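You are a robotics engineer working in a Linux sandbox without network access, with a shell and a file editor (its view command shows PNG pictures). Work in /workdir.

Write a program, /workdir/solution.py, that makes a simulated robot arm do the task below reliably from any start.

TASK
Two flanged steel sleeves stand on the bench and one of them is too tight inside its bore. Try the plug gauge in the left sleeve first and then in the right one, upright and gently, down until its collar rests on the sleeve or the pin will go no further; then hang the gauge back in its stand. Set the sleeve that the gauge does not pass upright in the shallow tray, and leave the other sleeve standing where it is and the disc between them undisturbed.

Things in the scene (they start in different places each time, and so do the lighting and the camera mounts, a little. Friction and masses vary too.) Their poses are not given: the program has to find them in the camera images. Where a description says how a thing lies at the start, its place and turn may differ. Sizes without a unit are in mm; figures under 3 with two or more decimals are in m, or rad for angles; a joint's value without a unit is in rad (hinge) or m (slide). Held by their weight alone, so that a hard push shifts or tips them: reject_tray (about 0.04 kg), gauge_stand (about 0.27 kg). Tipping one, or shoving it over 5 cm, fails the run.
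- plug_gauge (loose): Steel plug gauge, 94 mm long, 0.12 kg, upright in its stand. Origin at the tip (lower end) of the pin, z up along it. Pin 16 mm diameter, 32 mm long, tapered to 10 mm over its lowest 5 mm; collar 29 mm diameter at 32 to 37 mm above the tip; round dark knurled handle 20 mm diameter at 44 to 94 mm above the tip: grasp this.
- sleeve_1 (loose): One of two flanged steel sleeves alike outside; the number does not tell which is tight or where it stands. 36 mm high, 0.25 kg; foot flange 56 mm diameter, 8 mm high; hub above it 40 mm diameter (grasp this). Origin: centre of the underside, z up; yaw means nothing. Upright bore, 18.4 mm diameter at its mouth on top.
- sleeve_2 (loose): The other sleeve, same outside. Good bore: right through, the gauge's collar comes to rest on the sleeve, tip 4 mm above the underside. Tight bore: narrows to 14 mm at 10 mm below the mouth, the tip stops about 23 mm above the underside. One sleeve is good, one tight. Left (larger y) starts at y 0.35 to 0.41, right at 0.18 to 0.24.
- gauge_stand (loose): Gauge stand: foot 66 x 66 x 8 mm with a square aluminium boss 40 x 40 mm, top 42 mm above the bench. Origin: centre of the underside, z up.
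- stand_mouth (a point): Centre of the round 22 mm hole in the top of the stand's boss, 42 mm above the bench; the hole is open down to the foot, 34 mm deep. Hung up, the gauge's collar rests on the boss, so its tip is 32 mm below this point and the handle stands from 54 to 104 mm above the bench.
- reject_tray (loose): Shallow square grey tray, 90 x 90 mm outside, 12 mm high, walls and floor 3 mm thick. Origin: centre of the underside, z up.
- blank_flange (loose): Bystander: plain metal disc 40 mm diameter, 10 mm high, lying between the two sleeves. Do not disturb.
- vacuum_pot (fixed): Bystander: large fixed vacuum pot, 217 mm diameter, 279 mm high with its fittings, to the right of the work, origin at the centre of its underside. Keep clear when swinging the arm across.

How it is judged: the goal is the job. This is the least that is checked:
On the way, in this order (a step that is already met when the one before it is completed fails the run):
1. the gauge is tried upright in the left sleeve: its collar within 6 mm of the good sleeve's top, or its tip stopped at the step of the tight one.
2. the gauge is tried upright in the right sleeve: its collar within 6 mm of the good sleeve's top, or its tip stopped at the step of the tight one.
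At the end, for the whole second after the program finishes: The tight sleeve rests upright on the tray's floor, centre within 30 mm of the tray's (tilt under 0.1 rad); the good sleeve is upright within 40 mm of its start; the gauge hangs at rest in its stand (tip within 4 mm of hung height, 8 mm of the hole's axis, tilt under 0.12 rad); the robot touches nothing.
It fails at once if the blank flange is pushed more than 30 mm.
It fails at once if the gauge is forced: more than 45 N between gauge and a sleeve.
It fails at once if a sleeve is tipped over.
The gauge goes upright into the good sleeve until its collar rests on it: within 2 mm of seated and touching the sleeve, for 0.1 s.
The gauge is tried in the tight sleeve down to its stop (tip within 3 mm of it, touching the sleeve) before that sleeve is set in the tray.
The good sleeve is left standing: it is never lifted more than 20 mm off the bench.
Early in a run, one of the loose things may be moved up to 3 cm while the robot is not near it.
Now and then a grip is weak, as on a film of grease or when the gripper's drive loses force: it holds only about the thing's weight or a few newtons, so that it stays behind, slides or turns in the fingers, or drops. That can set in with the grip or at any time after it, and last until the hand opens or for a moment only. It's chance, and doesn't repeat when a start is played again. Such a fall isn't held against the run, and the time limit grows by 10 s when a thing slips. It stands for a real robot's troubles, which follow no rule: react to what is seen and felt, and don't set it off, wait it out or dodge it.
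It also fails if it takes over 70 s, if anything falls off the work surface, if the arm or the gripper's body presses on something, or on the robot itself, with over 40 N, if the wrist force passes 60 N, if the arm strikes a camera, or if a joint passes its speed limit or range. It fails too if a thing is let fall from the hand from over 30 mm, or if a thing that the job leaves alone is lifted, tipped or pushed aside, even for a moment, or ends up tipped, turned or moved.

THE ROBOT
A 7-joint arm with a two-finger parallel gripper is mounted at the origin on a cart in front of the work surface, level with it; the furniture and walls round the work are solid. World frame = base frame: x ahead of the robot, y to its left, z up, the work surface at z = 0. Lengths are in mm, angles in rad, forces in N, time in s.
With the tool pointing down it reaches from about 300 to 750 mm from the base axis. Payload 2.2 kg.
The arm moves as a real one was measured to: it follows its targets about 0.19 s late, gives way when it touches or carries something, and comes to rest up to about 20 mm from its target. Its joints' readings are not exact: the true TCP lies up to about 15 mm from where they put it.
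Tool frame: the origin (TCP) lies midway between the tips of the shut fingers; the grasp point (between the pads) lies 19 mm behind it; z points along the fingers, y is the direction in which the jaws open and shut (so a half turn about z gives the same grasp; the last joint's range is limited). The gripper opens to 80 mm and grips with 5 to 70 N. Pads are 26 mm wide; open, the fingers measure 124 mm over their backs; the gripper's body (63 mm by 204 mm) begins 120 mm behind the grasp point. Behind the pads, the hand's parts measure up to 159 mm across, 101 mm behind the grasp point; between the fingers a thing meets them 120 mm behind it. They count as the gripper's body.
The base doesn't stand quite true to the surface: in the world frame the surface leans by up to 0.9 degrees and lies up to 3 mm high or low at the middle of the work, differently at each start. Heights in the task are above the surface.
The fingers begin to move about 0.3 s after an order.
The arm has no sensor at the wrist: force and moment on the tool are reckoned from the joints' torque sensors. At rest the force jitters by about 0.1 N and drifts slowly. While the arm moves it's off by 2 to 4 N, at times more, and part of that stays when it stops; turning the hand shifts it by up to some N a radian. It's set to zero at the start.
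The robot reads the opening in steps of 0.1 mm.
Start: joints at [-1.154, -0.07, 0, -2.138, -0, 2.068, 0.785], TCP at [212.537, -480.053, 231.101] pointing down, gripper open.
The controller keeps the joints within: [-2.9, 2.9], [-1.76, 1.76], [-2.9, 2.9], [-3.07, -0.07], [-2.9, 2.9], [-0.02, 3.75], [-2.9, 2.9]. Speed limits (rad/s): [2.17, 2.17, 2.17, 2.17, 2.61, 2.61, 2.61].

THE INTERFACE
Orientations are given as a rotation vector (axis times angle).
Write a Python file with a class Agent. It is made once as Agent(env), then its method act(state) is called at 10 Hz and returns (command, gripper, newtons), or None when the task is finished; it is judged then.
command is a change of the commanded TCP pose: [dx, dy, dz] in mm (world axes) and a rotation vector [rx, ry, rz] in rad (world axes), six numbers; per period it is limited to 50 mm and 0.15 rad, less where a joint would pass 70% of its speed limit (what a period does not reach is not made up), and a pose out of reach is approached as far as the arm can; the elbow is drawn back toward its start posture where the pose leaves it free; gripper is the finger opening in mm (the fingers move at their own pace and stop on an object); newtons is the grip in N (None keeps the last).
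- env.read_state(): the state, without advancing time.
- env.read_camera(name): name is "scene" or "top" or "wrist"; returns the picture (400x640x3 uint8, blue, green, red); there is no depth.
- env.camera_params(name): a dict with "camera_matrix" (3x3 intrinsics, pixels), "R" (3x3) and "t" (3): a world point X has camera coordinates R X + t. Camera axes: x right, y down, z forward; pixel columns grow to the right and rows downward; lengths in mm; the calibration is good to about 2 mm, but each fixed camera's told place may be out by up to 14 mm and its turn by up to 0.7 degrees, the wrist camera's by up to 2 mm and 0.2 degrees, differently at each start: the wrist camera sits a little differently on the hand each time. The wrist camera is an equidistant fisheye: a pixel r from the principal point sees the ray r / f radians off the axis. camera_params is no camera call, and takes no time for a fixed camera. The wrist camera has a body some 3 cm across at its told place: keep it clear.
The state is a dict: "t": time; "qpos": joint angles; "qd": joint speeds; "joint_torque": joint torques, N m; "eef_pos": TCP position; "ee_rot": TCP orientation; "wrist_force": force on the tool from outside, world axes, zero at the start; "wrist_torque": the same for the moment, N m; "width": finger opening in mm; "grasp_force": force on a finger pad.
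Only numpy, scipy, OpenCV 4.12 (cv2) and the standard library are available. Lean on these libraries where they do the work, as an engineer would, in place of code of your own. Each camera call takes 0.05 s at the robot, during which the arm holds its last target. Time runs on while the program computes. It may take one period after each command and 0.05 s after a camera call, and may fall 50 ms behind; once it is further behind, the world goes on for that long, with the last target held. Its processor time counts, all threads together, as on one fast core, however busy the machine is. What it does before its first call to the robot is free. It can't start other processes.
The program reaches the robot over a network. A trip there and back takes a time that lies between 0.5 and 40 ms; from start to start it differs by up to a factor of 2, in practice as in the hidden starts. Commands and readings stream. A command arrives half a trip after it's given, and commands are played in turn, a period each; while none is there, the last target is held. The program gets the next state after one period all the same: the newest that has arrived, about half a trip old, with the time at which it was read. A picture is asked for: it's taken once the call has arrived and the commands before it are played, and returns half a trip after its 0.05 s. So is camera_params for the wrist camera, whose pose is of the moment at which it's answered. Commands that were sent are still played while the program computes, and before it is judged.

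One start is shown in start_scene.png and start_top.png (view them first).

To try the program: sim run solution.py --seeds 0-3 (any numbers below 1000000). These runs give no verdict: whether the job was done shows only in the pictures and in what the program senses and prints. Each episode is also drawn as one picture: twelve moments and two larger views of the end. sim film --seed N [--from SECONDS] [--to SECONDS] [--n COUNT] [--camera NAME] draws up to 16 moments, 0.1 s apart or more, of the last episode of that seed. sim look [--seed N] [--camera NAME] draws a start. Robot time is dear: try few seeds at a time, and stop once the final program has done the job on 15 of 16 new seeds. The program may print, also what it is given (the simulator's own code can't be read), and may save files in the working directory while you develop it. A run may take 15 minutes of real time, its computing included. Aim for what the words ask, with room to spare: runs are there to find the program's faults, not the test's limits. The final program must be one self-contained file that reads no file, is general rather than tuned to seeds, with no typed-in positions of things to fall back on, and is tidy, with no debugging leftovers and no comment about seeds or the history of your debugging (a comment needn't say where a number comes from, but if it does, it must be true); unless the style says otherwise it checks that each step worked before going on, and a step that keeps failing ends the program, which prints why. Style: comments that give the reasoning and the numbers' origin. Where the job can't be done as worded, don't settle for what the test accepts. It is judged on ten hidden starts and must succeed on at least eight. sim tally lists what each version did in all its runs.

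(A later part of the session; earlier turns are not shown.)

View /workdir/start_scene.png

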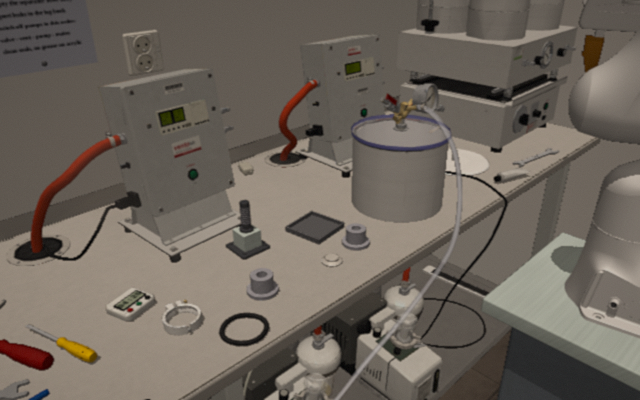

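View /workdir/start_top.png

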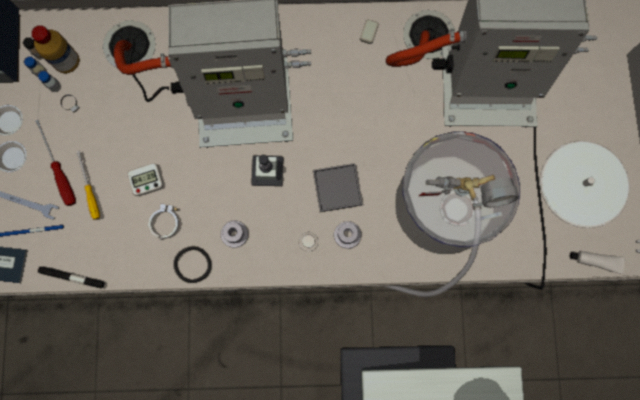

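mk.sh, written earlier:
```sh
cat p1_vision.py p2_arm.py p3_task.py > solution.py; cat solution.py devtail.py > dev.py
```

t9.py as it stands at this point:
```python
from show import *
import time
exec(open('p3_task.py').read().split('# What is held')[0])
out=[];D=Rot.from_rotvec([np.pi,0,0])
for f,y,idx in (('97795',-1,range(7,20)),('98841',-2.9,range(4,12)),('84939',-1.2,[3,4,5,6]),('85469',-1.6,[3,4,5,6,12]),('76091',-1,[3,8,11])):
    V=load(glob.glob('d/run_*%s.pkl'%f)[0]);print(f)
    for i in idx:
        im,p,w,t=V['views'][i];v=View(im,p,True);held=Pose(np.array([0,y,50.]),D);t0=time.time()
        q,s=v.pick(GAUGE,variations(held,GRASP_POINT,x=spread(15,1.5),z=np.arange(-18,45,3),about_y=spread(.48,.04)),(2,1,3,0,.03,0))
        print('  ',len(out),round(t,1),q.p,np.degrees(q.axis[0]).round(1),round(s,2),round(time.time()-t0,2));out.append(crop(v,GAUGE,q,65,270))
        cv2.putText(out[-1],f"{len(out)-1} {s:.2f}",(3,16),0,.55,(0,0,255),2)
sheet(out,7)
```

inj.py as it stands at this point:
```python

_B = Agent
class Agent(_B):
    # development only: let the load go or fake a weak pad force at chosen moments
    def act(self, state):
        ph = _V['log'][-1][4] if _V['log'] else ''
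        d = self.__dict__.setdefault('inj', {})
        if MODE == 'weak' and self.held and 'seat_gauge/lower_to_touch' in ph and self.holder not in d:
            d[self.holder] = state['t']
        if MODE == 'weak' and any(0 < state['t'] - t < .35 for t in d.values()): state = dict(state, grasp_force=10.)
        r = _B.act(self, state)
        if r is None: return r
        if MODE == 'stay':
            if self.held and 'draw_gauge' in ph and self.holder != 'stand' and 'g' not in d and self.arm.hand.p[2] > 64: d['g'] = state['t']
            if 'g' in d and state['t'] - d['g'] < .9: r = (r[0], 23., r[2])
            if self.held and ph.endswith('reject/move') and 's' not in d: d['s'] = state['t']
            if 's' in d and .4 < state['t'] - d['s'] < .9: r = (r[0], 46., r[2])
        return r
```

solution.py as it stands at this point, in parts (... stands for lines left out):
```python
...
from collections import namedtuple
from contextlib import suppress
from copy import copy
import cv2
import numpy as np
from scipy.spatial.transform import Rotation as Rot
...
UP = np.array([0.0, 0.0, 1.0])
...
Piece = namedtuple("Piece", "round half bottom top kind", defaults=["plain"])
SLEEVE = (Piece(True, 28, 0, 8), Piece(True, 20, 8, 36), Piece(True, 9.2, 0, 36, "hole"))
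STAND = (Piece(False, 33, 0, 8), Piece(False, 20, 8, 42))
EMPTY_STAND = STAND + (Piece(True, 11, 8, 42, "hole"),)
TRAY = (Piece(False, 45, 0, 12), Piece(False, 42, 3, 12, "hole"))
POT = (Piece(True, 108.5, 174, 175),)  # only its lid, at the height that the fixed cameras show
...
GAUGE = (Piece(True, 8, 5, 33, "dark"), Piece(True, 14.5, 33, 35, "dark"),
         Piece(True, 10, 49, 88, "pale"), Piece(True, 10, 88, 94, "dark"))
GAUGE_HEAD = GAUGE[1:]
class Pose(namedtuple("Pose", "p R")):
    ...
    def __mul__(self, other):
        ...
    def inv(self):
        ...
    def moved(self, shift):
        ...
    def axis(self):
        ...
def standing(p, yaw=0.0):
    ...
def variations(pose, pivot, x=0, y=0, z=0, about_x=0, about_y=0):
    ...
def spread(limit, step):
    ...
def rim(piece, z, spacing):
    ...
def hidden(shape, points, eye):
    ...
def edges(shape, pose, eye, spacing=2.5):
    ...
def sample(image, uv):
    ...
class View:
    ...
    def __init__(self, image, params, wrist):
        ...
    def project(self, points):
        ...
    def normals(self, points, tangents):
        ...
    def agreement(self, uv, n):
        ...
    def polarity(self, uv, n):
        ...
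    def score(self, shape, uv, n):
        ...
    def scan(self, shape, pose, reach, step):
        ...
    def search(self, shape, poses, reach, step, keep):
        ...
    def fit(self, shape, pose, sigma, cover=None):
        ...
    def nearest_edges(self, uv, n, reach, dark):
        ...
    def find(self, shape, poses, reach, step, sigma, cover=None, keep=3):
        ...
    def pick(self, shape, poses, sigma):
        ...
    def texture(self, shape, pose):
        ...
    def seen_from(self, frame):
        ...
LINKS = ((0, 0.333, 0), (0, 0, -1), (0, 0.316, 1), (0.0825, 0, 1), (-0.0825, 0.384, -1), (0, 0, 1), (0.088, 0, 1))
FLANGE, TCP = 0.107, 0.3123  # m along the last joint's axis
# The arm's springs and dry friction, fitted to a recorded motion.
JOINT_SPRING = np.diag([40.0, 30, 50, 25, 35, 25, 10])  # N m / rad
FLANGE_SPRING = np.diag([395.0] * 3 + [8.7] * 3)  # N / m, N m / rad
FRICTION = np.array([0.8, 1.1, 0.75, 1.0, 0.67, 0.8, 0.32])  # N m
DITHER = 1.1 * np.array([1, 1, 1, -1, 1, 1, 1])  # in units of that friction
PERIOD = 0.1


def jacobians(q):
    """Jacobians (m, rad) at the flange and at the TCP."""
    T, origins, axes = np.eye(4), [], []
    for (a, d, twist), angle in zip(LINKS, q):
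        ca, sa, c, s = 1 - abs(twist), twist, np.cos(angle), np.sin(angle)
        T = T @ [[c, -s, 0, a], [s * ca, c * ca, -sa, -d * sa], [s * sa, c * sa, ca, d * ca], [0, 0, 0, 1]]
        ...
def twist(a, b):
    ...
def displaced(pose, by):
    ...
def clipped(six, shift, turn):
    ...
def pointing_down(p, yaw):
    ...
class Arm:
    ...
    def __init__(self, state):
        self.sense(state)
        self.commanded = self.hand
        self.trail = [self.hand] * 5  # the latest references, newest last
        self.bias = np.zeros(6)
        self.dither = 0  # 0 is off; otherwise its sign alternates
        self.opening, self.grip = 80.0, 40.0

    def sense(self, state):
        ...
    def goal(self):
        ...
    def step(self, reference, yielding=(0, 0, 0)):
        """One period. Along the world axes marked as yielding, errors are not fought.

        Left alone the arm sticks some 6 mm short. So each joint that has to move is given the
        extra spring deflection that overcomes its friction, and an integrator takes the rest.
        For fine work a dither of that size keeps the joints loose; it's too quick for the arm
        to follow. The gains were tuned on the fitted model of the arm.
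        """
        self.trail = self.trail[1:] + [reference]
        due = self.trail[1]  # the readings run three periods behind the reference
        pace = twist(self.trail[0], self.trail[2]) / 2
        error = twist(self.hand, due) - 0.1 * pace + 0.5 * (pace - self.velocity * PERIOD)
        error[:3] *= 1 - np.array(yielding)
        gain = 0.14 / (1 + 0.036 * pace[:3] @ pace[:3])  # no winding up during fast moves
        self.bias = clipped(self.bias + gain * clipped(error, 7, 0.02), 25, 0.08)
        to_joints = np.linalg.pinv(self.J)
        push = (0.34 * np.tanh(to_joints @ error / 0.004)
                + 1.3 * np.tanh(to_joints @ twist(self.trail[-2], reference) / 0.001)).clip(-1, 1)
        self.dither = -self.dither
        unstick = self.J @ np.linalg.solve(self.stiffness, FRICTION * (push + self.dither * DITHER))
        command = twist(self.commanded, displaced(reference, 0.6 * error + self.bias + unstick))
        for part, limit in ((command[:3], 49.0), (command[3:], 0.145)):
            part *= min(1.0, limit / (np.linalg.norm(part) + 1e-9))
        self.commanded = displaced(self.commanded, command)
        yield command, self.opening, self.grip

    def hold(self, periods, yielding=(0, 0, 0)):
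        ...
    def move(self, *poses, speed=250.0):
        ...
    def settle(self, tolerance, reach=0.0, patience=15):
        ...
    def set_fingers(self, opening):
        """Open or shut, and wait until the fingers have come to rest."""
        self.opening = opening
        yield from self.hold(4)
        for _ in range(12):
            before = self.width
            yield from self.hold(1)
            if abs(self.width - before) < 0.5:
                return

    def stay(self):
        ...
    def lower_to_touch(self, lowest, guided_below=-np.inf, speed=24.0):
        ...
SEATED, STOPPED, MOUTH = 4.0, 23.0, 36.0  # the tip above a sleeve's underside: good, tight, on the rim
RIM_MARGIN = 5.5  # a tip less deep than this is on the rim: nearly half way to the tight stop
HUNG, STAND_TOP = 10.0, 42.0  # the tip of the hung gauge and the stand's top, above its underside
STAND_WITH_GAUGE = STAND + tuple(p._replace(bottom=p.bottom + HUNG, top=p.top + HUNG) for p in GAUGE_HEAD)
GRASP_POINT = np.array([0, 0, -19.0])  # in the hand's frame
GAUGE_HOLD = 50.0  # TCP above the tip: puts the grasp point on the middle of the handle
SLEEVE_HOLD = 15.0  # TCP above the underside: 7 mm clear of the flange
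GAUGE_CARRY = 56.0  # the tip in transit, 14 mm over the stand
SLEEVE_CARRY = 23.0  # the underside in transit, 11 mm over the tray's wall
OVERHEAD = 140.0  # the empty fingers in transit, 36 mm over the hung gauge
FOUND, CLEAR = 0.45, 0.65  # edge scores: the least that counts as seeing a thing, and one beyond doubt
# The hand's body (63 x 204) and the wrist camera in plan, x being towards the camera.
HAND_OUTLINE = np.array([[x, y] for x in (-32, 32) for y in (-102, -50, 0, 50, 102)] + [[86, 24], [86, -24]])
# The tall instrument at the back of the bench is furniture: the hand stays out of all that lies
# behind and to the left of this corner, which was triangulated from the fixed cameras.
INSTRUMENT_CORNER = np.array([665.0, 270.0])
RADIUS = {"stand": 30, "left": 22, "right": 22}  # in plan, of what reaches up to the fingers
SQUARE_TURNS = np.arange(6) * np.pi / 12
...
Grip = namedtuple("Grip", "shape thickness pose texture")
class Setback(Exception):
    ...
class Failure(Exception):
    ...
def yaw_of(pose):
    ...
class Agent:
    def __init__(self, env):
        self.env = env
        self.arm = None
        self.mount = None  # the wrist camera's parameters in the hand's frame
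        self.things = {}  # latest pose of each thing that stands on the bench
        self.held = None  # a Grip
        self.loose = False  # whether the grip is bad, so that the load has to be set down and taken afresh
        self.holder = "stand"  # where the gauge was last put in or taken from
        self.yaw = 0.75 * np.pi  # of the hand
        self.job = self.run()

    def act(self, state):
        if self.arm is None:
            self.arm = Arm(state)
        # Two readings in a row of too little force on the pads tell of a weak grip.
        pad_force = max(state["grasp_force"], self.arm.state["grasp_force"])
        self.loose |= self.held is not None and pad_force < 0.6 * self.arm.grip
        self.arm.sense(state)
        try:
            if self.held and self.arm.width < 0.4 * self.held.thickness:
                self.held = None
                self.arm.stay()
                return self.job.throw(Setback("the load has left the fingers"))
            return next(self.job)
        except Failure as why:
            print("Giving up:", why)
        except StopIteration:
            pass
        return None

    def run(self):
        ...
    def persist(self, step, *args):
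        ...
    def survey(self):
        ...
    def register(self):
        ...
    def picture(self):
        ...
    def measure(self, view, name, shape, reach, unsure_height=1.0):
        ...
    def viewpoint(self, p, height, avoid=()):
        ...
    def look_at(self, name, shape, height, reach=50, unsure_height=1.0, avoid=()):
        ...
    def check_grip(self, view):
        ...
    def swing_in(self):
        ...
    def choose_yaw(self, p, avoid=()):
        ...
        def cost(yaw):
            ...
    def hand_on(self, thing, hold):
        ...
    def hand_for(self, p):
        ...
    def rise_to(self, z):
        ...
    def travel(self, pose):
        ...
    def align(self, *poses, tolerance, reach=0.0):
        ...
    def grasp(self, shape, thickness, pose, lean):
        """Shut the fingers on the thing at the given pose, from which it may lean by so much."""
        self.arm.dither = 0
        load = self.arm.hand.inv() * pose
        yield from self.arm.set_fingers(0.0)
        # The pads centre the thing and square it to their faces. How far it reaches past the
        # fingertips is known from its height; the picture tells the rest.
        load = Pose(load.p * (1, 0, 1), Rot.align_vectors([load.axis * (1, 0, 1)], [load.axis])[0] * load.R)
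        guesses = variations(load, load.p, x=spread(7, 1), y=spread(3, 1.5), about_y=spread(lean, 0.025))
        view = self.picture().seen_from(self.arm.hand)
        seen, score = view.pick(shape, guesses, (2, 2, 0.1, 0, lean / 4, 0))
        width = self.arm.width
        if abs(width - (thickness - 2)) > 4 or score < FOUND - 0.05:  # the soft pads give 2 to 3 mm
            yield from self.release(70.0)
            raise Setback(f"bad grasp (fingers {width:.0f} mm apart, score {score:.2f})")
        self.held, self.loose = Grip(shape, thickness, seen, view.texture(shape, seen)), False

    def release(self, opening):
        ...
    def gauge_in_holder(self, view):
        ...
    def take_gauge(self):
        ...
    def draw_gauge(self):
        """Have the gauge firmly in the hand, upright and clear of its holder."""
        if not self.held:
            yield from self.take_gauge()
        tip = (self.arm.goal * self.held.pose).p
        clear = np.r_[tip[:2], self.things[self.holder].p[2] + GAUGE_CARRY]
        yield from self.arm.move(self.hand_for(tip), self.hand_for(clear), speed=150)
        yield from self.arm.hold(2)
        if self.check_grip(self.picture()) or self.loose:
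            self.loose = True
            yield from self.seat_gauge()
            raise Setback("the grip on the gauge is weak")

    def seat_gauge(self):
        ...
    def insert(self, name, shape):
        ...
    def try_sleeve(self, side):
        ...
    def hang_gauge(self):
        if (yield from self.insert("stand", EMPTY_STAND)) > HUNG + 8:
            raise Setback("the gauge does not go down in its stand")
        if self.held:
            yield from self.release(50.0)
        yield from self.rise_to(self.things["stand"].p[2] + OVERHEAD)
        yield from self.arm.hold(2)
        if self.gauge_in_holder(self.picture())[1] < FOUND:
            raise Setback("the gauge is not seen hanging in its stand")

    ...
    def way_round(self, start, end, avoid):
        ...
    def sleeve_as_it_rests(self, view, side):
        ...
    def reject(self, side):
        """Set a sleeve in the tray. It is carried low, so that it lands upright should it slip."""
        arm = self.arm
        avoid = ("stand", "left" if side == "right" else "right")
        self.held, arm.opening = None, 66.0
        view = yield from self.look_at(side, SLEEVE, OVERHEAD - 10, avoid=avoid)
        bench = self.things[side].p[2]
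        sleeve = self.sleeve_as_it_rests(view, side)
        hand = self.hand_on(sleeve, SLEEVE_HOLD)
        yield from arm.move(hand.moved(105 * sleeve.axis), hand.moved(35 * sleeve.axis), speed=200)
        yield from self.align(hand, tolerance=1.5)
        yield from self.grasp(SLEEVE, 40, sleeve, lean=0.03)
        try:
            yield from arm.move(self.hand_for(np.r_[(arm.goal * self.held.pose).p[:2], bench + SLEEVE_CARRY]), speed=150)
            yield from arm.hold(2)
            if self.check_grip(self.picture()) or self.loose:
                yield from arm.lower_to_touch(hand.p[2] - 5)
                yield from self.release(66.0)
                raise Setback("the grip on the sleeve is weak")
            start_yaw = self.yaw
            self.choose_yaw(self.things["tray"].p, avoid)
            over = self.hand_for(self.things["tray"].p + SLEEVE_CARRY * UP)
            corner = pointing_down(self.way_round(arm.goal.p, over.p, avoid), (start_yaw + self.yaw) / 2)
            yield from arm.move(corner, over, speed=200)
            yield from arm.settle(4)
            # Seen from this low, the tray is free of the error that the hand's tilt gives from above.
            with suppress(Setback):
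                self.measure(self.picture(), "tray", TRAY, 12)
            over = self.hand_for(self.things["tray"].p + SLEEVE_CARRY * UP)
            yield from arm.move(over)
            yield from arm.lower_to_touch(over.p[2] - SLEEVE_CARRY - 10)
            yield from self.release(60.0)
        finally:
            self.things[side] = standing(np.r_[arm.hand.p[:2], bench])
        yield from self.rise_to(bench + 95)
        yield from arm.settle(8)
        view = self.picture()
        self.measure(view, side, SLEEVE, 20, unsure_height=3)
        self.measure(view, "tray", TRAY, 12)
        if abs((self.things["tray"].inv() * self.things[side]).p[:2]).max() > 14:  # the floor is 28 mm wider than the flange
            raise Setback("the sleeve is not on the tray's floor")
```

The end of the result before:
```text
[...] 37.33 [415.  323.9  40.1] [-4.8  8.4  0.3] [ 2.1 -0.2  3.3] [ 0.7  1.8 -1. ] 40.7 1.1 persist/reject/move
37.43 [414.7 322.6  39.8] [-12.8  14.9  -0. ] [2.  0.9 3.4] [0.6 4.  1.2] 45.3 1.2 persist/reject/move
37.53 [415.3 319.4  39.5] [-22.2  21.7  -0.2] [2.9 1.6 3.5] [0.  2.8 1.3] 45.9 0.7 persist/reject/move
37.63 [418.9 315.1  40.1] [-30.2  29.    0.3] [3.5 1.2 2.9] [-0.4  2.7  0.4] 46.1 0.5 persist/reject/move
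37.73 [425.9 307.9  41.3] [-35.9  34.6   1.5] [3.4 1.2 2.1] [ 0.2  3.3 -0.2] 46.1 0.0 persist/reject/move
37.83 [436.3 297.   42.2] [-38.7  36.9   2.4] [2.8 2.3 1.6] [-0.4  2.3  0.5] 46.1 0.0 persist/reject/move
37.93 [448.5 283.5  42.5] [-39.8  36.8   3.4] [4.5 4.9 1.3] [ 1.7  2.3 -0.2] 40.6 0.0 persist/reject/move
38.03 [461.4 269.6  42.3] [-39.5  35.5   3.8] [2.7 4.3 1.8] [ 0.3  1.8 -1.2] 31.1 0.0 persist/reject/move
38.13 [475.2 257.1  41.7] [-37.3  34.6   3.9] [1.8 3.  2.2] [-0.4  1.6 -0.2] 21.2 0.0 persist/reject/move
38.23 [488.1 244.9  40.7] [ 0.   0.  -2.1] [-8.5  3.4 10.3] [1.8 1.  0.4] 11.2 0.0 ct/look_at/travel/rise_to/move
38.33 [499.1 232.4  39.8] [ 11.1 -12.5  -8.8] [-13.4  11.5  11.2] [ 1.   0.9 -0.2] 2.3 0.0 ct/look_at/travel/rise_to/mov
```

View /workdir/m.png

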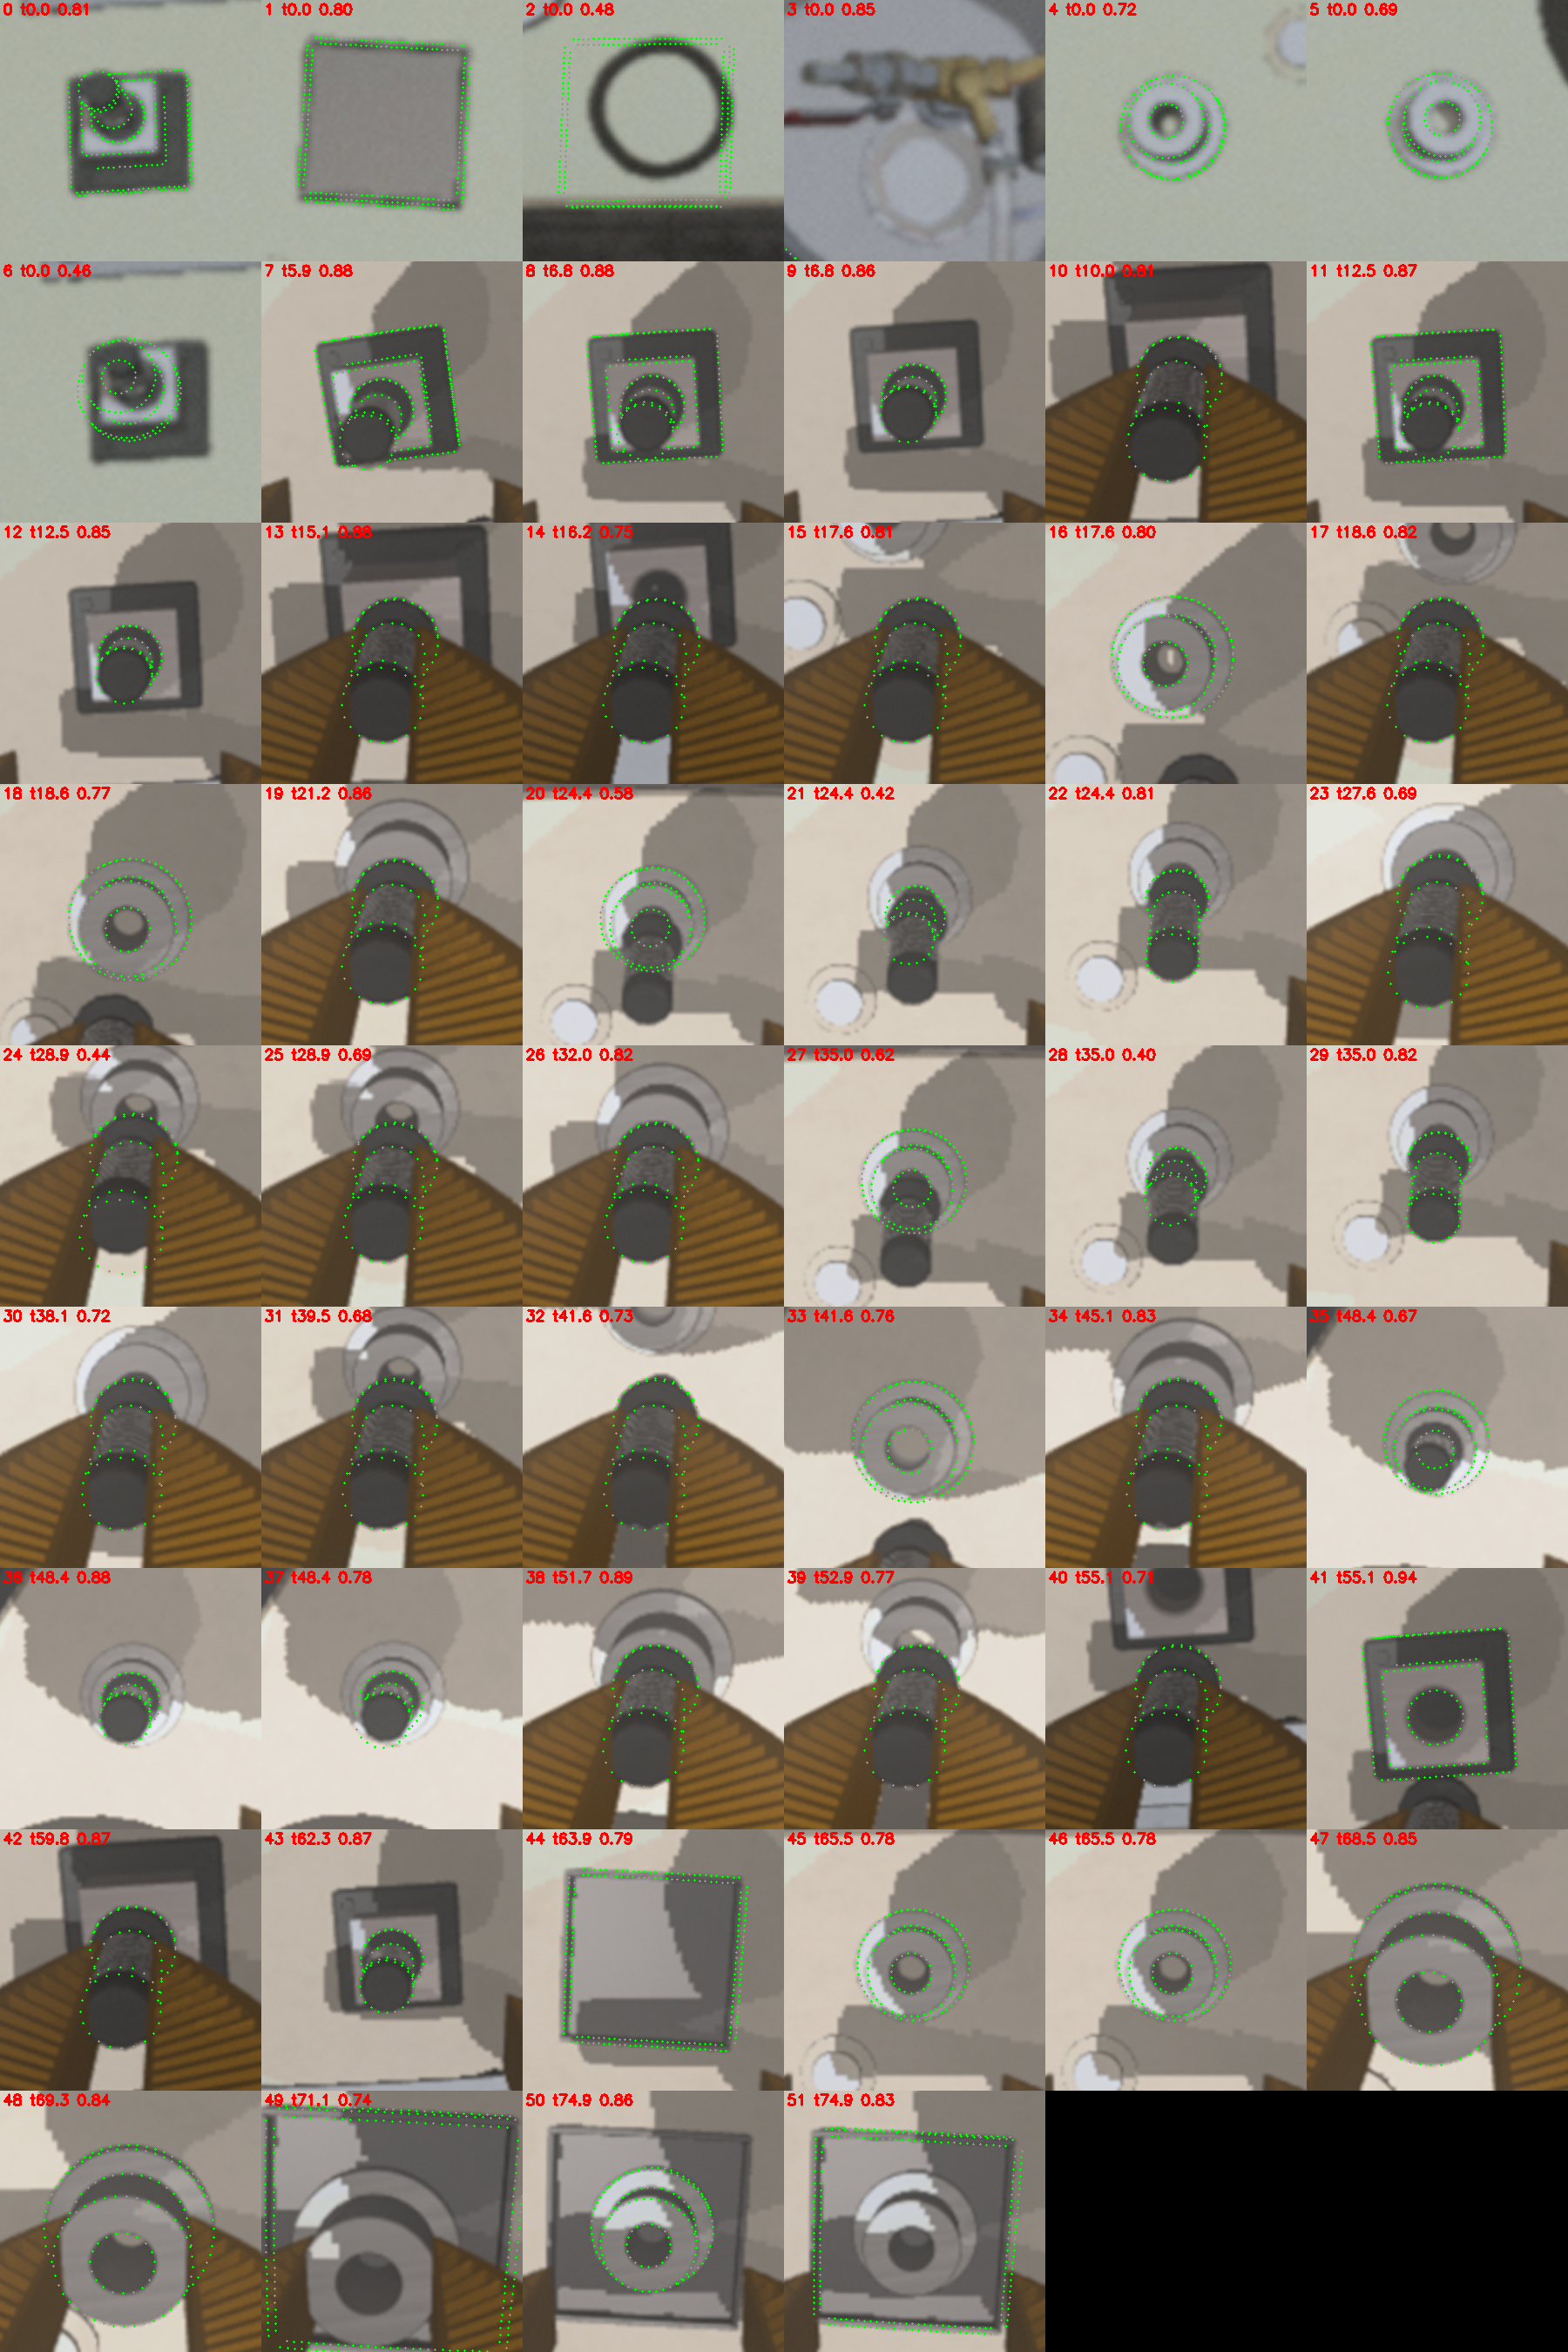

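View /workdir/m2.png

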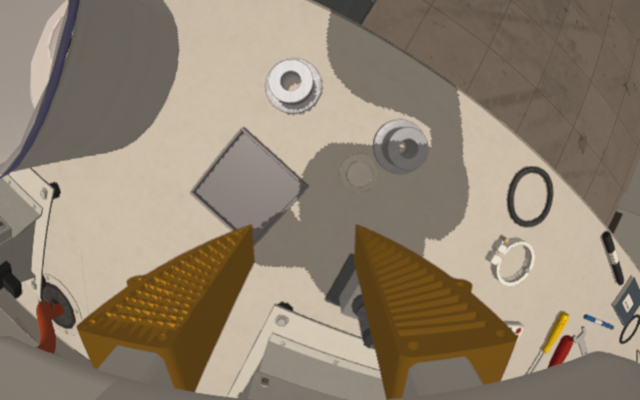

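```bash
cd /workdir; python3 - <<'E'
s=open('p3_task.py').read()
def rep(a,b):
    global s
    assert s.count(a)==1,(a,s.count(a));s=s.replace(a,b)
def between(a,b,c):
    global s
    i=s.index(a);j=s.index(b,i);s=s[:i]+c+s[j:]
rep('''        self.holder = "stand"''','''        self.last_felt = None  # where the hand was when the pads last pressed on something
        self.holder = "stand"''')
rep('''        self.arm.sense(state)
        try:
''','''        self.arm.sense(state)
        if state["grasp_force"] > 3:
            self.last_felt = self.arm.hand.p
        try:
''')
rep("np.r_[arm.hand.p[:2], bench]","np.r_[self.last_felt[:2], bench]")
rep("pad_force < 0.6 * self.arm.grip","pad_force < WEAK")
rep("# The hand's body (63","WEAK = 0.6 * GRIP  # a pad force below this is a weak grip\n# The hand's body (63")
between("        width = self.arm.width\n","        self.held, self.loose = Grip",'''        width, force = self.arm.width, self.arm.state["grasp_force"]
        if not -7 < width - thickness < 2 or force < WEAK or score < FOUND - 0.05:  # the soft pads give up to 5 mm
            yield from self.release(70.0)
            raise Setback(f"bad grasp ({width:.0f} mm wide, {force:.0f} N, score {score:.2f})")
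''')
between("        tip = (self.arm.goal * self.held.pose).p","        yield from self.arm.hold(2)\n        if self.check_grip",'''        # First along its own axis: straightened inside the bore, a leaning gauge would jam.
        gauge = self.arm.goal * self.held.pose
        top = self.things[self.holder].p[2] + GAUGE_CARRY
        pull = np.clip(top - gauge.p[2], 0, 15) * gauge.axis
        yield from self.arm.move(self.arm.goal.moved(pull), self.hand_for(np.r_[(gauge.p + pull)[:2], top]), speed=150)
''')
open('p3_task.py','w').write(s)
s=open('p2_arm.py').read()
rep("80.0, 40.0","80.0");rep("self.opening, self.grip =","self.opening =");rep("self.opening, self.grip","self.opening, GRIP")
rep("PERIOD = 0.1\n","PERIOD = 0.1\nGRIP = 40.0  # ample for the 0.25 kg of a sleeve\n")
open('p2_arm.py','w').write(s)
E
sh mk.sh; (cat dev.py; echo "MODE='stay'"; sed "s/if self.held and 'draw_gauge'/if 0 and 'draw_gauge'/; s/ph.endswith('reject\/move') and/ph.endswith('reject\/move') and self.arm.hand.p[2]>36 and/" inj.py) > dev_stay.py; (cat dev.py; echo "MODE='weak'"; sed "s/self.holder not in d/not d/" inj.py) > dev_weak.py; sim run dev_stay.py --seeds 10;  sim run dev_weak.py --seeds 6; sed -n '/^# -* the job/,$p' solution.py
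```

```text
seed 10: stopped at 70.00 s: out of time (70.0 s, 1.48 s of it while the program computed)
  peaks (forces smoothed over 0.04 s; joint_speed as a share of its limit): {'wrist_N': 5.36, 'joint_speed': 0.59}
  printed:
    The tip stops 23.0 mm above the underside of the left sleeve.
    The tip stops 3.8 mm above the underside of the right sleeve.
      low pad force 37.7 0.0 43.2 ['reject', 'move']
      low pad force 37.8 0.3 45.7 ['reject', 'move']
      low pad force 37.9 0.3 45.9 ['reject', 'move']
      low pad force 38.0 0.3 46.1 ['reject', 'move']
      low pad force 38.1 0.3 46.1 ['reject', 'move']
    38.5 s, reject: the load has left the fingers
    52.6 s, reject: cannot see the tray (score 0.09)
    63.3 s, reject: cannot see the tray (score 0.09)
seed 10 drawn, picture: /workdir/pics/film_28_10.png
1 run
seed 6: ran (55.66 s, 1.06 s of it while the program computed)
  peaks (forces smoothed over 0.04 s; joint_speed as a share of its limit): {'wrist_N': 5.01, 'joint_speed': 0.57}
  printed:
      low pad force 12.2 10.0 17.0 ['seat_gauge', 'lower_to_touch']
      low pad force 12.3 10.0 17.0 ['seat_gauge', 'lower_to_touch']
      low pad force 12.4 10.0 17.0 ['seat_gauge', 'lower_to_touch']
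    The tip stops 23.5 mm above the underside of the left sleeve.
    20.7 s, try_sleeve: bad grasp (22 mm wide, 40 N, score 0.55)
    The tip stops 8.0 mm above the underside of the right sleeve.
    Done: the left sleeve is tight and stands in the tray.
    /workdir/d/run_17992216294.pkl
seed 6 drawn, picture: /workdir/pics/film_29_6.png
1 run
# ---------------------------------------------------------------- the job

SEATED, STOPPED, MOUTH = 4.0, 23.0, 36.0  # the tip above a sleeve's underside: good, tight, on the rim
RIM_MARGIN = 5.5  # a tip less deep than this is on the rim: nearly half way to the tight stop
HUNG, STAND_TOP = 10.0, 42.0  # the tip of the hung gauge and the stand's top, above its underside
STAND_WITH_GAUGE = STAND + tuple(p._replace(bottom=p.bottom + HUNG, top=p.top + HUNG) for p in GAUGE_HEAD)
GRASP_POINT = np.array([0, 0, -19.0])  # in the hand's frame
GAUGE_HOLD = 50.0  # TCP above the tip: puts the grasp point on the middle of the handle
SLEEVE_HOLD = 15.0  # TCP above the underside: 7 mm clear of the flange
GAUGE_CARRY = 56.0  # the tip in transit, 14 mm over the stand
SLEEVE_CARRY = 23.0  # the underside in transit, 11 mm over the tray's wall
OVERHEAD = 140.0  # the empty fingers in transit, 36 mm over the hung gauge
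FOUND, CLEAR = 0.45, 0.65  # edge scores: the least that counts as seeing a thing, and one beyond doubt
WEAK = 0.6 * GRIP  # a pad force below this is a weak grip
# The hand's body (63 x 204) and the wrist camera in plan, x being towards the camera.
HAND_OUTLINE = np.array([[x, y] for x in (-32, 32) for y in (-102, -50, 0, 50, 102)] + [[86, 24], [86, -24]])
# The tall instrument at the back of the bench is furniture: the hand stays out of all that lies
# behind and to the left of this corner, which was triangulated from the fixed cameras.
INSTRUMENT_CORNER = np.array([665.0, 270.0])
RADIUS = {"stand": 30, "left": 22, "right": 22}  # in plan, of what reaches up to the fingers
SQUARE_TURNS = np.arange(6) * np.pi / 12

# What is held: its shape and thickness, its pose in the hand's frame, and how it last looked.
Grip = namedtuple("Grip", "shape thickness pose texture")


class Setback(Exception):
    """A step did not work, but may when it is tried again."""


class Failure(Exception):
    """The job cannot be finished."""


def yaw_of(pose):
    x = pose.R.apply([1, 0, 0])
    return np.arctan2(x[1], x[0])


class Agent:
    def __init__(self, env):
        self.env = env
        self.arm = None
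        self.mount = None  # the wrist camera's parameters in the hand's frame
        self.things = {}  # latest pose of each thing that stands on the bench
        self.held = None  # a Grip
        self.loose = False  # whether the grip is bad, so that the load has to be set down and taken afresh
        self.last_felt = None  # where the hand was when the pads last pressed on something
        self.holder = "stand"  # where the gauge was last put in or taken from
        self.yaw = 0.75 * np.pi  # of the hand
        self.job = self.run()

    def act(self, state):
        if self.arm is None:
            self.arm = Arm(state)
        # Two readings in a row of too little force on the pads tell of a weak grip.
        pad_force = max(state["grasp_force"], self.arm.state["grasp_force"])
        self.loose |= self.held is not None and pad_force < WEAK
        self.arm.sense(state)
        if state["grasp_force"] > 3:
            self.last_felt = self.arm.hand.p
        try:
            if self.held and self.arm.width < 0.4 * self.held.thickness:
                self.held = None
                self.arm.stay()
                return self.job.throw(Setback("the load has left the fingers"))
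            return next(self.job)
        except Failure as why:
            print("Giving up:", why)
        except StopIteration:
            pass
        return None

    def run(self):
        self.survey()
        yield from self.swing_in()
        yield from self.persist(self.register)
        for _ in range(2):
            stops = {}
            for side in ("left", "right"):
                stops[side] = yield from self.persist(self.try_sleeve, side)
            # The two stops lie 19 mm apart. Comparing them cancels most of the error in height.
            good, tight = sorted(stops, key=stops.get)
            clear = abs(stops[tight] - stops[good] - (STOPPED - SEATED)) < 8
            if clear:
                break
        yield from self.persist(self.hang_gauge)
        if not clear:
            raise Failure("the two depths are not those of a good and a tight bore")
        # Touch has told the sleeve's height better than the pictures did.
        self.things[tight] = self.things[tight].moved((stops[tight] - STOPPED) * UP)
        yield from self.persist(self.look_at, "tray", TRAY, OVERHEAD)
        yield from self.persist(self.reject, tight)
        print(f"Done: the {tight} sleeve is tight and stands in the tray.")

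    def persist(self, step, *args):
        for _ in range(4):
            try:
                return (yield from step(*args))
            except Setback as why:
                print(f"{self.arm.state['t']:.1f} s, {step.__name__}: {why}")
        raise Failure(f"{step.__name__} keeps failing")

    # ---- seeing

    def survey(self):
        """Rough layout from the top camera, whose told pose may put things some 30 mm out."""
        wrist = self.env.camera_params("wrist")
        hand, R = self.arm.hand, np.array(wrist["R"])
        self.mount = dict(wrist, R=R @ hand.R.as_matrix(), t=R @ hand.p + wrist["t"])
        top = View(self.env.read_camera("top"), self.env.camera_params("top"), wrist=False)
        # The work's part of the bench is searched, with room for that error. The stand comes
        # first, because from above it could pass for a sleeve.
        flat = (10, 10, 0, 0, 0, 0.1)
        for name, shape, y, reach in (("stand", STAND_WITH_GAUGE, 310, (190, 210)), ("tray", TRAY, 310, (190, 210)),
                                      ("pot", POT, 0, (130, 110))):
            guesses = [standing((490, y, 0), a) for a in ([0] if shape[0].round else SQUARE_TURNS)]
            pose, score = top.find(shape, guesses, reach, 4.0, flat)[0]
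            if score < FOUND:
                raise Failure(f"the top camera does not show the {name} (score {score:.2f})")
            self.things[name] = pose
        sleeves = []
        for pose, score in top.find(SLEEVE, [standing((490, 290, 0))], (190, 200), 2.5, flat, keep=8):
            if score > FOUND and all(np.linalg.norm(pose.p - q.p) > 45 for q in sleeves + [self.things["stand"]]):
                sleeves.append(pose)
        if len(sleeves) < 2:
            raise Failure("the top camera does not show both sleeves")
        self.things["right"], self.things["left"] = sorted(sleeves[:2], key=lambda pose: pose.p[1])

    def register(self):
        """Shift the top camera's layout to where the wrist camera sees the stand."""
        before = self.things["stand"].p
        yield from self.look_at("stand", STAND_WITH_GAUGE, OVERHEAD, reach=75, unsure_height=10)
        shift = self.things["stand"].p - before
        for name in ("left", "right", "tray", "pot"):
            self.things[name] = self.things[name].moved(shift)

    def picture(self):
        """A wrist picture, with poses in the world's frame."""
        view = View(self.env.read_camera("wrist"), self.mount, wrist=True)
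        self.arm.sense(self.env.read_state())
        return view.seen_from(self.arm.hand.inv())

    def measure(self, view, name, shape, reach, unsure_height=1.0):
        """Find a thing near where it was last seen.

        Its apparent size gives its height only to some 4 mm, since rims look thinner in the light
        than in shadow. So that is weighed against the bench's height as known so far.
        """
        last = self.things[name]
        cover = (self.held.shape, self.arm.hand * self.held.pose) if self.held else None
        taken = [self.things[n].p for n in RADIUS if n != name] if shape is SLEEVE else []
        for turns in ([[0]] if shape[0].round else [[0], SQUARE_TURNS]):
            guesses = [standing(last.p, yaw_of(last) + a) for a in turns]
            found = view.find(shape, guesses, reach, 2.5, (10, 10, unsure_height, 0, 0, 0.1), cover)
            pose, score = next((f for f in found if all(np.linalg.norm(f[0].p - p) > 40 for p in taken)), (last, 0))
            if score >= CLEAR:  # otherwise it may have been turned
                break
        if score < FOUND:
            raise Setback(f"cannot see the {name} (score {score:.2f})")
        self.things[name] = pose

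    def viewpoint(self, p, height, avoid=()):
        """The hand stands 30 mm back from a thing, so that neither fingers nor gauge hide it."""
        self.choose_yaw(p, avoid)
        return pointing_down(p - 30 * np.array([np.cos(self.yaw), np.sin(self.yaw), 0]) + height * UP, self.yaw)

    def look_at(self, name, shape, height, reach=50, unsure_height=1.0, avoid=()):
        """Measure a thing from close by; if it has been moved far, again from the right place."""
        for _ in range(3):
            expected = self.things[name].p
            yield from self.travel(self.viewpoint(expected, height, avoid))
            yield from self.arm.settle(8)
            view = self.picture()
            if self.held:
                self.check_grip(view)
            self.measure(view, name, shape, reach, unsure_height)
            if np.linalg.norm(self.things[name].p - expected) < 25:
                break
        return view

    def check_grip(self, view):
        """See whether the load has moved in the fingers, and how it sits now; returns whether it has."""
        view, (shape, _, pose, texture) = view.seen_from(self.arm.hand), self.held
        sliding, slides = (0.03, 0.3, 3, 0, 0, 0), np.arange(-18, 45, 1.5)
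        seen, score = view.fit(shape, pose, sliding)
        # A load that has moved a few pixels no longer matches its last picture.
        doubtful = score < CLEAR and view.texture(shape, pose) @ texture < 0.7
        if doubtful:
            # Between flat pads it can only slide and turn in their plane. The simplest account
            # of the picture is kept unless a freer one is clearly better.
            turned = variations(pose, GRASP_POINT, x=spread(15, 1.5), z=slides[::2], about_y=spread(0.28, 0.04))
            for guesses, sigma, margin in ((variations(pose, GRASP_POINT, z=slides), sliding, 0.05),
                                           (turned, (2, 0.5, 2, 0, 0.03, 0), 0.12)):
                if score < CLEAR + 0.1:
                    other, other_score = view.pick(shape, guesses, sigma)
                    if other_score > score + margin:
                        seen, score = other, other_score
        unseen = doubtful and score < FOUND
        shift = np.linalg.norm(seen.p - pose.p)
        moved = not unseen and (shift > 2.5 or (seen.R * pose.R.inv()).magnitude() > 0.04)
        if moved:
            pose = seen
            print(f"{self.arm.state['t']:.1f} s: the load has moved {shift:.0f} mm in the fingers")
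        self.held = self.held._replace(pose=pose, texture=view.texture(shape, pose))
        return moved or unseen

    # ---- moving

    def swing_in(self):
        """From the start to the work, 60 mm above the 279 mm of the vacuum pot."""
        start, end = self.arm.hand, self.viewpoint(self.things["stand"].p, OVERHEAD)
        turn = self.yaw - yaw_of(start)
        self.arm.opening = 64.0
        yield from self.arm.move(
            pointing_down(np.r_[0.9 * start.p[:2], 300], yaw_of(start) + 0.1 * turn),
            pointing_down((360, -200, 345), yaw_of(start) + 0.4 * turn),
            pointing_down((400, 130, 345), yaw_of(start) + 0.8 * turn),
            pointing_down((0.5 * (end.p[0] + 420), max(end.p[1], 220), 260), self.yaw), end, speed=420)

    def choose_yaw(self, p, avoid=()):
        """Choose the hand's turn for work at p.

        Its body should keep 45 mm from pot and instrument on the way there and at the viewpoint,
        and its open fingers should keep off the named things. The camera faces left or towards
        the robot, which is well inside the last joint's range.
        """
        here = self.arm.goal.p[:2] if self.arm.goal.p[1] > 0 else p[:2]  # the first swing passes high over both

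        def cost(yaw):
            ahead, across = np.array([np.cos(yaw), np.sin(yaw)]), np.array([-np.sin(yaw), np.cos(yaw)])
            stations = [(p[:2], yaw), (p[:2] - 30 * ahead, yaw)]
            stations += [(here + u * (p[:2] - here), self.yaw + u * (yaw - self.yaw)) for u in (0.5, 0.75)]
            body = np.array([xy + HAND_OUTLINE @ [[np.cos(a), np.sin(a)], [-np.sin(a), np.cos(a)]] for xy, a in stations])
            gaps = np.minimum(np.linalg.norm(body - self.things["pot"].p[:2], axis=2) - POT[0].half,
                              (INSTRUMENT_CORNER - body).max(axis=2)).min(axis=1)
            total = (np.maximum(45 - gaps, 0) ** 2).sum()
            for name in avoid:
                fingers = p[:2] + np.outer([-45, 45], across)
                gap = np.linalg.norm(fingers - self.things[name].p[:2], axis=1).min() - RADIUS[name]
                total += 10 * max(28 - gap, 0) ** 2
            return total + 200 * abs(yaw - self.yaw)

        self.yaw = min(np.radians(np.arange(70, 211, 5)), key=cost)

    def hand_on(self, thing, hold):
        """The hand pose for grasping a standing thing, with the fingers along its axis."""
        lean = Rot.align_vectors([thing.axis], [UP])[0]
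        if lean.magnitude() < 0.06:  # within the error of the hand's own readings
            lean = Rot.identity()
        return Pose(thing.p + hold * thing.axis, lean * pointing_down(thing.p, self.yaw).R)

    def hand_for(self, p):
        """The hand pose that holds the load upright with its origin at p."""
        hand, load = pointing_down(p, self.yaw), self.held.pose
        R = Rot.align_vectors([UP], [hand.R.apply(load.axis)])[0] * hand.R
        return Pose(p - R.apply(load.p), R)

    def rise_to(self, z):
        if z > self.arm.goal.p[2] + 1:
            yield from self.arm.move(self.arm.goal.moved((z - self.arm.goal.p[2]) * UP), speed=150)

    def travel(self, pose):
        """Go to a pose, upward first."""
        if pose.p[2] > self.arm.goal.p[2] + 10:
            yield from self.rise_to(pose.p[2])
        yield from self.arm.move(pose)

    def align(self, *poses, tolerance, reach=0.0):
        """Move and settle precisely. The dither is left on for what follows."""
        self.arm.dither = 1
        yield from self.arm.move(*poses, speed=130)
        yield from self.arm.settle(tolerance, reach)

    def grasp(self, shape, thickness, pose, lean):
        """Shut the fingers on the thing at the given pose, from which it may lean by so much."""
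        self.arm.dither = 0
        load = self.arm.hand.inv() * pose
        yield from self.arm.set_fingers(0.0)
        # The pads centre the thing and square it to their faces. How far it reaches past the
        # fingertips is known from its height; the picture tells the rest.
        load = Pose(load.p * (1, 0, 1), Rot.align_vectors([load.axis * (1, 0, 1)], [load.axis])[0] * load.R)
        guesses = variations(load, load.p, x=spread(7, 1), y=spread(3, 1.5), about_y=spread(lean, 0.025))
        view = self.picture().seen_from(self.arm.hand)
        seen, score = view.pick(shape, guesses, (2, 2, 0.1, 0, lean / 4, 0))
        width, force = self.arm.width, self.arm.state["grasp_force"]
        if not -7 < width - thickness < 2 or force < WEAK or score < FOUND - 0.05:  # the soft pads give up to 5 mm
            yield from self.release(70.0)
            raise Setback(f"bad grasp ({width:.0f} mm wide, {force:.0f} N, score {score:.2f})")
        self.held, self.loose = Grip(shape, thickness, seen, view.texture(shape, seen)), False

    def release(self, opening):
        self.held = None
        yield from self.arm.set_fingers(opening)

    # ---- the gauge

    def gauge_in_holder(self, view):
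        """Fit the gauge as it would rest in its holder. In the tight bore it leans by up to 0.4 rad."""
        found = []
        for height, lean in [(HUNG, 0)] if self.holder == "stand" else [(SEATED, 0), (STOPPED, 0.42)]:
            pose = standing(self.things[self.holder].p + height * UP)
            guesses = variations(pose, pose.p + 10 * UP, x=spread(4, 2), y=spread(4, 2),
                                 about_x=spread(lean, 0.035), about_y=spread(lean, 0.035))
            found.append(view.pick(GAUGE_HEAD, guesses, (2, 2, 0.2 + 2 * lean, 0.02, 0.02, 0)))
        return max(found, key=lambda f: f[1])

    def take_gauge(self):
        """Find the gauge in its holder and grasp the handle, with the fingers along it."""
        arm, in_stand = self.arm, self.holder == "stand"
        arm.opening = 64.0 if in_stand else 80.0
        yield from self.travel(self.viewpoint(self.things[self.holder].p, OVERHEAD + (0 if in_stand else 13)))
        yield from arm.settle(12)
        view = self.picture()
        if in_stand:
            self.measure(view, "stand", STAND_WITH_GAUGE, 40)
        else:
            with suppress(Setback):  # the gauge may hide too much of the sleeve
                self.measure(view, self.holder, SLEEVE, 12, unsure_height=0.3)
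        gauge, score = self.gauge_in_holder(view)
        if score < FOUND + 0.05:
            raise Setback(f"the gauge is not in its holder ({self.holder}); it may have fallen over")
        hand = self.hand_on(gauge, GAUGE_HOLD)
        yield from self.align(hand.moved(55 * gauge.axis), hand, tolerance=1.5)
        yield from self.grasp(GAUGE_HEAD, 20, gauge, lean=0.1)

    def draw_gauge(self):
        """Have the gauge firmly in the hand, upright and clear of its holder."""
        if not self.held:
            yield from self.take_gauge()
        # First along its own axis: straightened inside the bore, a leaning gauge would jam.
        gauge = self.arm.goal * self.held.pose
        top = self.things[self.holder].p[2] + GAUGE_CARRY
        pull = np.clip(top - gauge.p[2], 0, 15) * gauge.axis
        yield from self.arm.move(self.arm.goal.moved(pull), self.hand_for(np.r_[(gauge.p + pull)[:2], top]), speed=150)
        yield from self.arm.hold(2)
        if self.check_grip(self.picture()) or self.loose:
            self.loose = True
            yield from self.seat_gauge()
            raise Setback("the grip on the gauge is weak")

    def seat_gauge(self):
        """Lower the gauge into its holder until it rests; returns the tip's height over the holder's underside.

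        If the grip is bad, the gauge is then let go, to be taken afresh.
        """
        arm, base = self.arm, self.things[self.holder].p
        mouth, deepest = (STAND_TOP, HUNG) if self.holder == "stand" else (MOUTH, SEATED)
        over = self.hand_for(base + (mouth + 9) * UP)
        if (arm.hand * self.held.pose).p[2] - base[2] > mouth - 3:  # the pin is out of the bore
            yield from self.rise_to(over.p[2])
            yield from self.align(over, tolerance=1.0, reach=self.held.pose.p[2])
        at_mouth = over.p[2] - 9
        touched = yield from arm.lower_to_touch(at_mouth - mouth + deepest - 10, guided_below=at_mouth - 5)
        gave_way = self.check_grip(self.picture())
        self.loose |= gave_way or self.held.pose.p[2] > GAUGE_HOLD + 15
        height = (arm.hand * self.held.pose).p[2] - base[2]
        if height > mouth - RIM_MARGIN:
            raise Setback("the pin stopped on the rim")
        if not touched and not gave_way:
            raise Setback("the gauge met nothing")
        if self.loose:
            yield from self.release(80.0)
        return height

    def insert(self, name, shape):
        yield from self.draw_gauge()
        yield from self.look_at(name, shape, GAUGE_CARRY + self.held.pose.p[2])
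        self.holder = name
        return (yield from self.seat_gauge())

    def try_sleeve(self, side):
        height = yield from self.insert(side, SLEEVE)
        print(f"The tip stops {height:.1f} mm above the underside of the {side} sleeve.")
        return height

    def hang_gauge(self):
        if (yield from self.insert("stand", EMPTY_STAND)) > HUNG + 8:
            raise Setback("the gauge does not go down in its stand")
        if self.held:
            yield from self.release(50.0)
        yield from self.rise_to(self.things["stand"].p[2] + OVERHEAD)
        yield from self.arm.hold(2)
        if self.gauge_in_holder(self.picture())[1] < FOUND:
            raise Setback("the gauge is not seen hanging in its stand")

    # ---- the sleeve

    def way_round(self, start, end, avoid):
        """The corner point of a short way that keeps the hand (45 mm in radius) off the named things."""
        corners = np.stack(np.meshgrid(np.arange(380, 561, 15), np.arange(175, 431, 15)), -1).reshape(-1, 2)
        corners = np.vstack([(start[:2] + end[:2]) / 2, corners])
        u = np.linspace(0, 1, 20)[:, None, None]
        ways = np.vstack([p[:2] + u * (corners - p[:2]) for p in (start, end)])
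        cost = np.linalg.norm(corners - start[:2], axis=1) + np.linalg.norm(corners - end[:2], axis=1)
        for name in avoid:
            distance = np.linalg.norm(ways - self.things[name].p[:2], axis=2).min(axis=0)
            cost += 30 * np.maximum(RADIUS[name] + 45 + 12 - distance, 0)
        return np.r_[corners[cost.argmin()], max(start[2], end[2])]

    def sleeve_as_it_rests(self, view, side):
        """The sleeve's pose with its tilt: after a fall it may lean on the tray's wall or on the disc."""
        upright, score = view.fit(SLEEVE, self.things[side], (1, 1, 0, 0, 0, 0))
        if score < CLEAR + 0.05:
            guesses = variations(upright, upright.p + 25 * UP, x=spread(6, 1.5), y=spread(6, 1.5), z=6,
                                 about_x=spread(0.3, 0.05), about_y=spread(0.3, 0.05))
            tilted, tilted_score = view.pick(SLEEVE, guesses, (2, 2, 0.5, 0.05, 0.05, 0))
            if tilted_score > score + 0.1 and tilted.axis[2] < np.cos(0.1):
                return tilted
        return upright

    def reject(self, side):
        """Set a sleeve in the tray. It is carried low, so that it lands upright should it slip."""
        arm = self.arm
        avoid = ("stand", "left" if side == "right" else "right")
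        self.held, arm.opening = None, 66.0
        view = yield from self.look_at(side, SLEEVE, OVERHEAD - 10, avoid=avoid)
        bench = self.things[side].p[2]
        sleeve = self.sleeve_as_it_rests(view, side)
        hand = self.hand_on(sleeve, SLEEVE_HOLD)
        yield from arm.move(hand.moved(105 * sleeve.axis), hand.moved(35 * sleeve.axis), speed=200)
        yield from self.align(hand, tolerance=1.5)
        yield from self.grasp(SLEEVE, 40, sleeve, lean=0.03)
        try:
            yield from arm.move(self.hand_for(np.r_[(arm.goal * self.held.pose).p[:2], bench + SLEEVE_CARRY]), speed=150)
            yield from arm.hold(2)
            if self.check_grip(self.picture()) or self.loose:
                yield from arm.lower_to_touch(hand.p[2] - 5)
                yield from self.release(66.0)
                raise Setback("the grip on the sleeve is weak")
            start_yaw = self.yaw
            self.choose_yaw(self.things["tray"].p, avoid)
            over = self.hand_for(self.things["tray"].p + SLEEVE_CARRY * UP)
            corner = pointing_down(self.way_round(arm.goal.p, over.p, avoid), (start_yaw + self.yaw) / 2)
            yield from arm.move(corner, over, speed=200)
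            yield from arm.settle(4)
            # Seen from this low, the tray is free of the error that the hand's tilt gives from above.
            with suppress(Setback):
                self.measure(self.picture(), "tray", TRAY, 12)
            over = self.hand_for(self.things["tray"].p + SLEEVE_CARRY * UP)
            yield from arm.move(over)
            yield from arm.lower_to_touch(over.p[2] - SLEEVE_CARRY - 10)
            yield from self.release(60.0)
        finally:
            self.things[side] = standing(np.r_[self.last_felt[:2], bench])
        yield from self.rise_to(bench + 95)
        yield from arm.settle(8)
        view = self.picture()
        self.measure(view, side, SLEEVE, 20, unsure_height=3)
        self.measure(view, "tray", TRAY, 12)
        if abs((self.things["tray"].inv() * self.things[side]).p[:2]).max() > 14:  # the floor is 28 mm wider than the flange
            raise Setback("the sleeve is not on the tray's floor")
```

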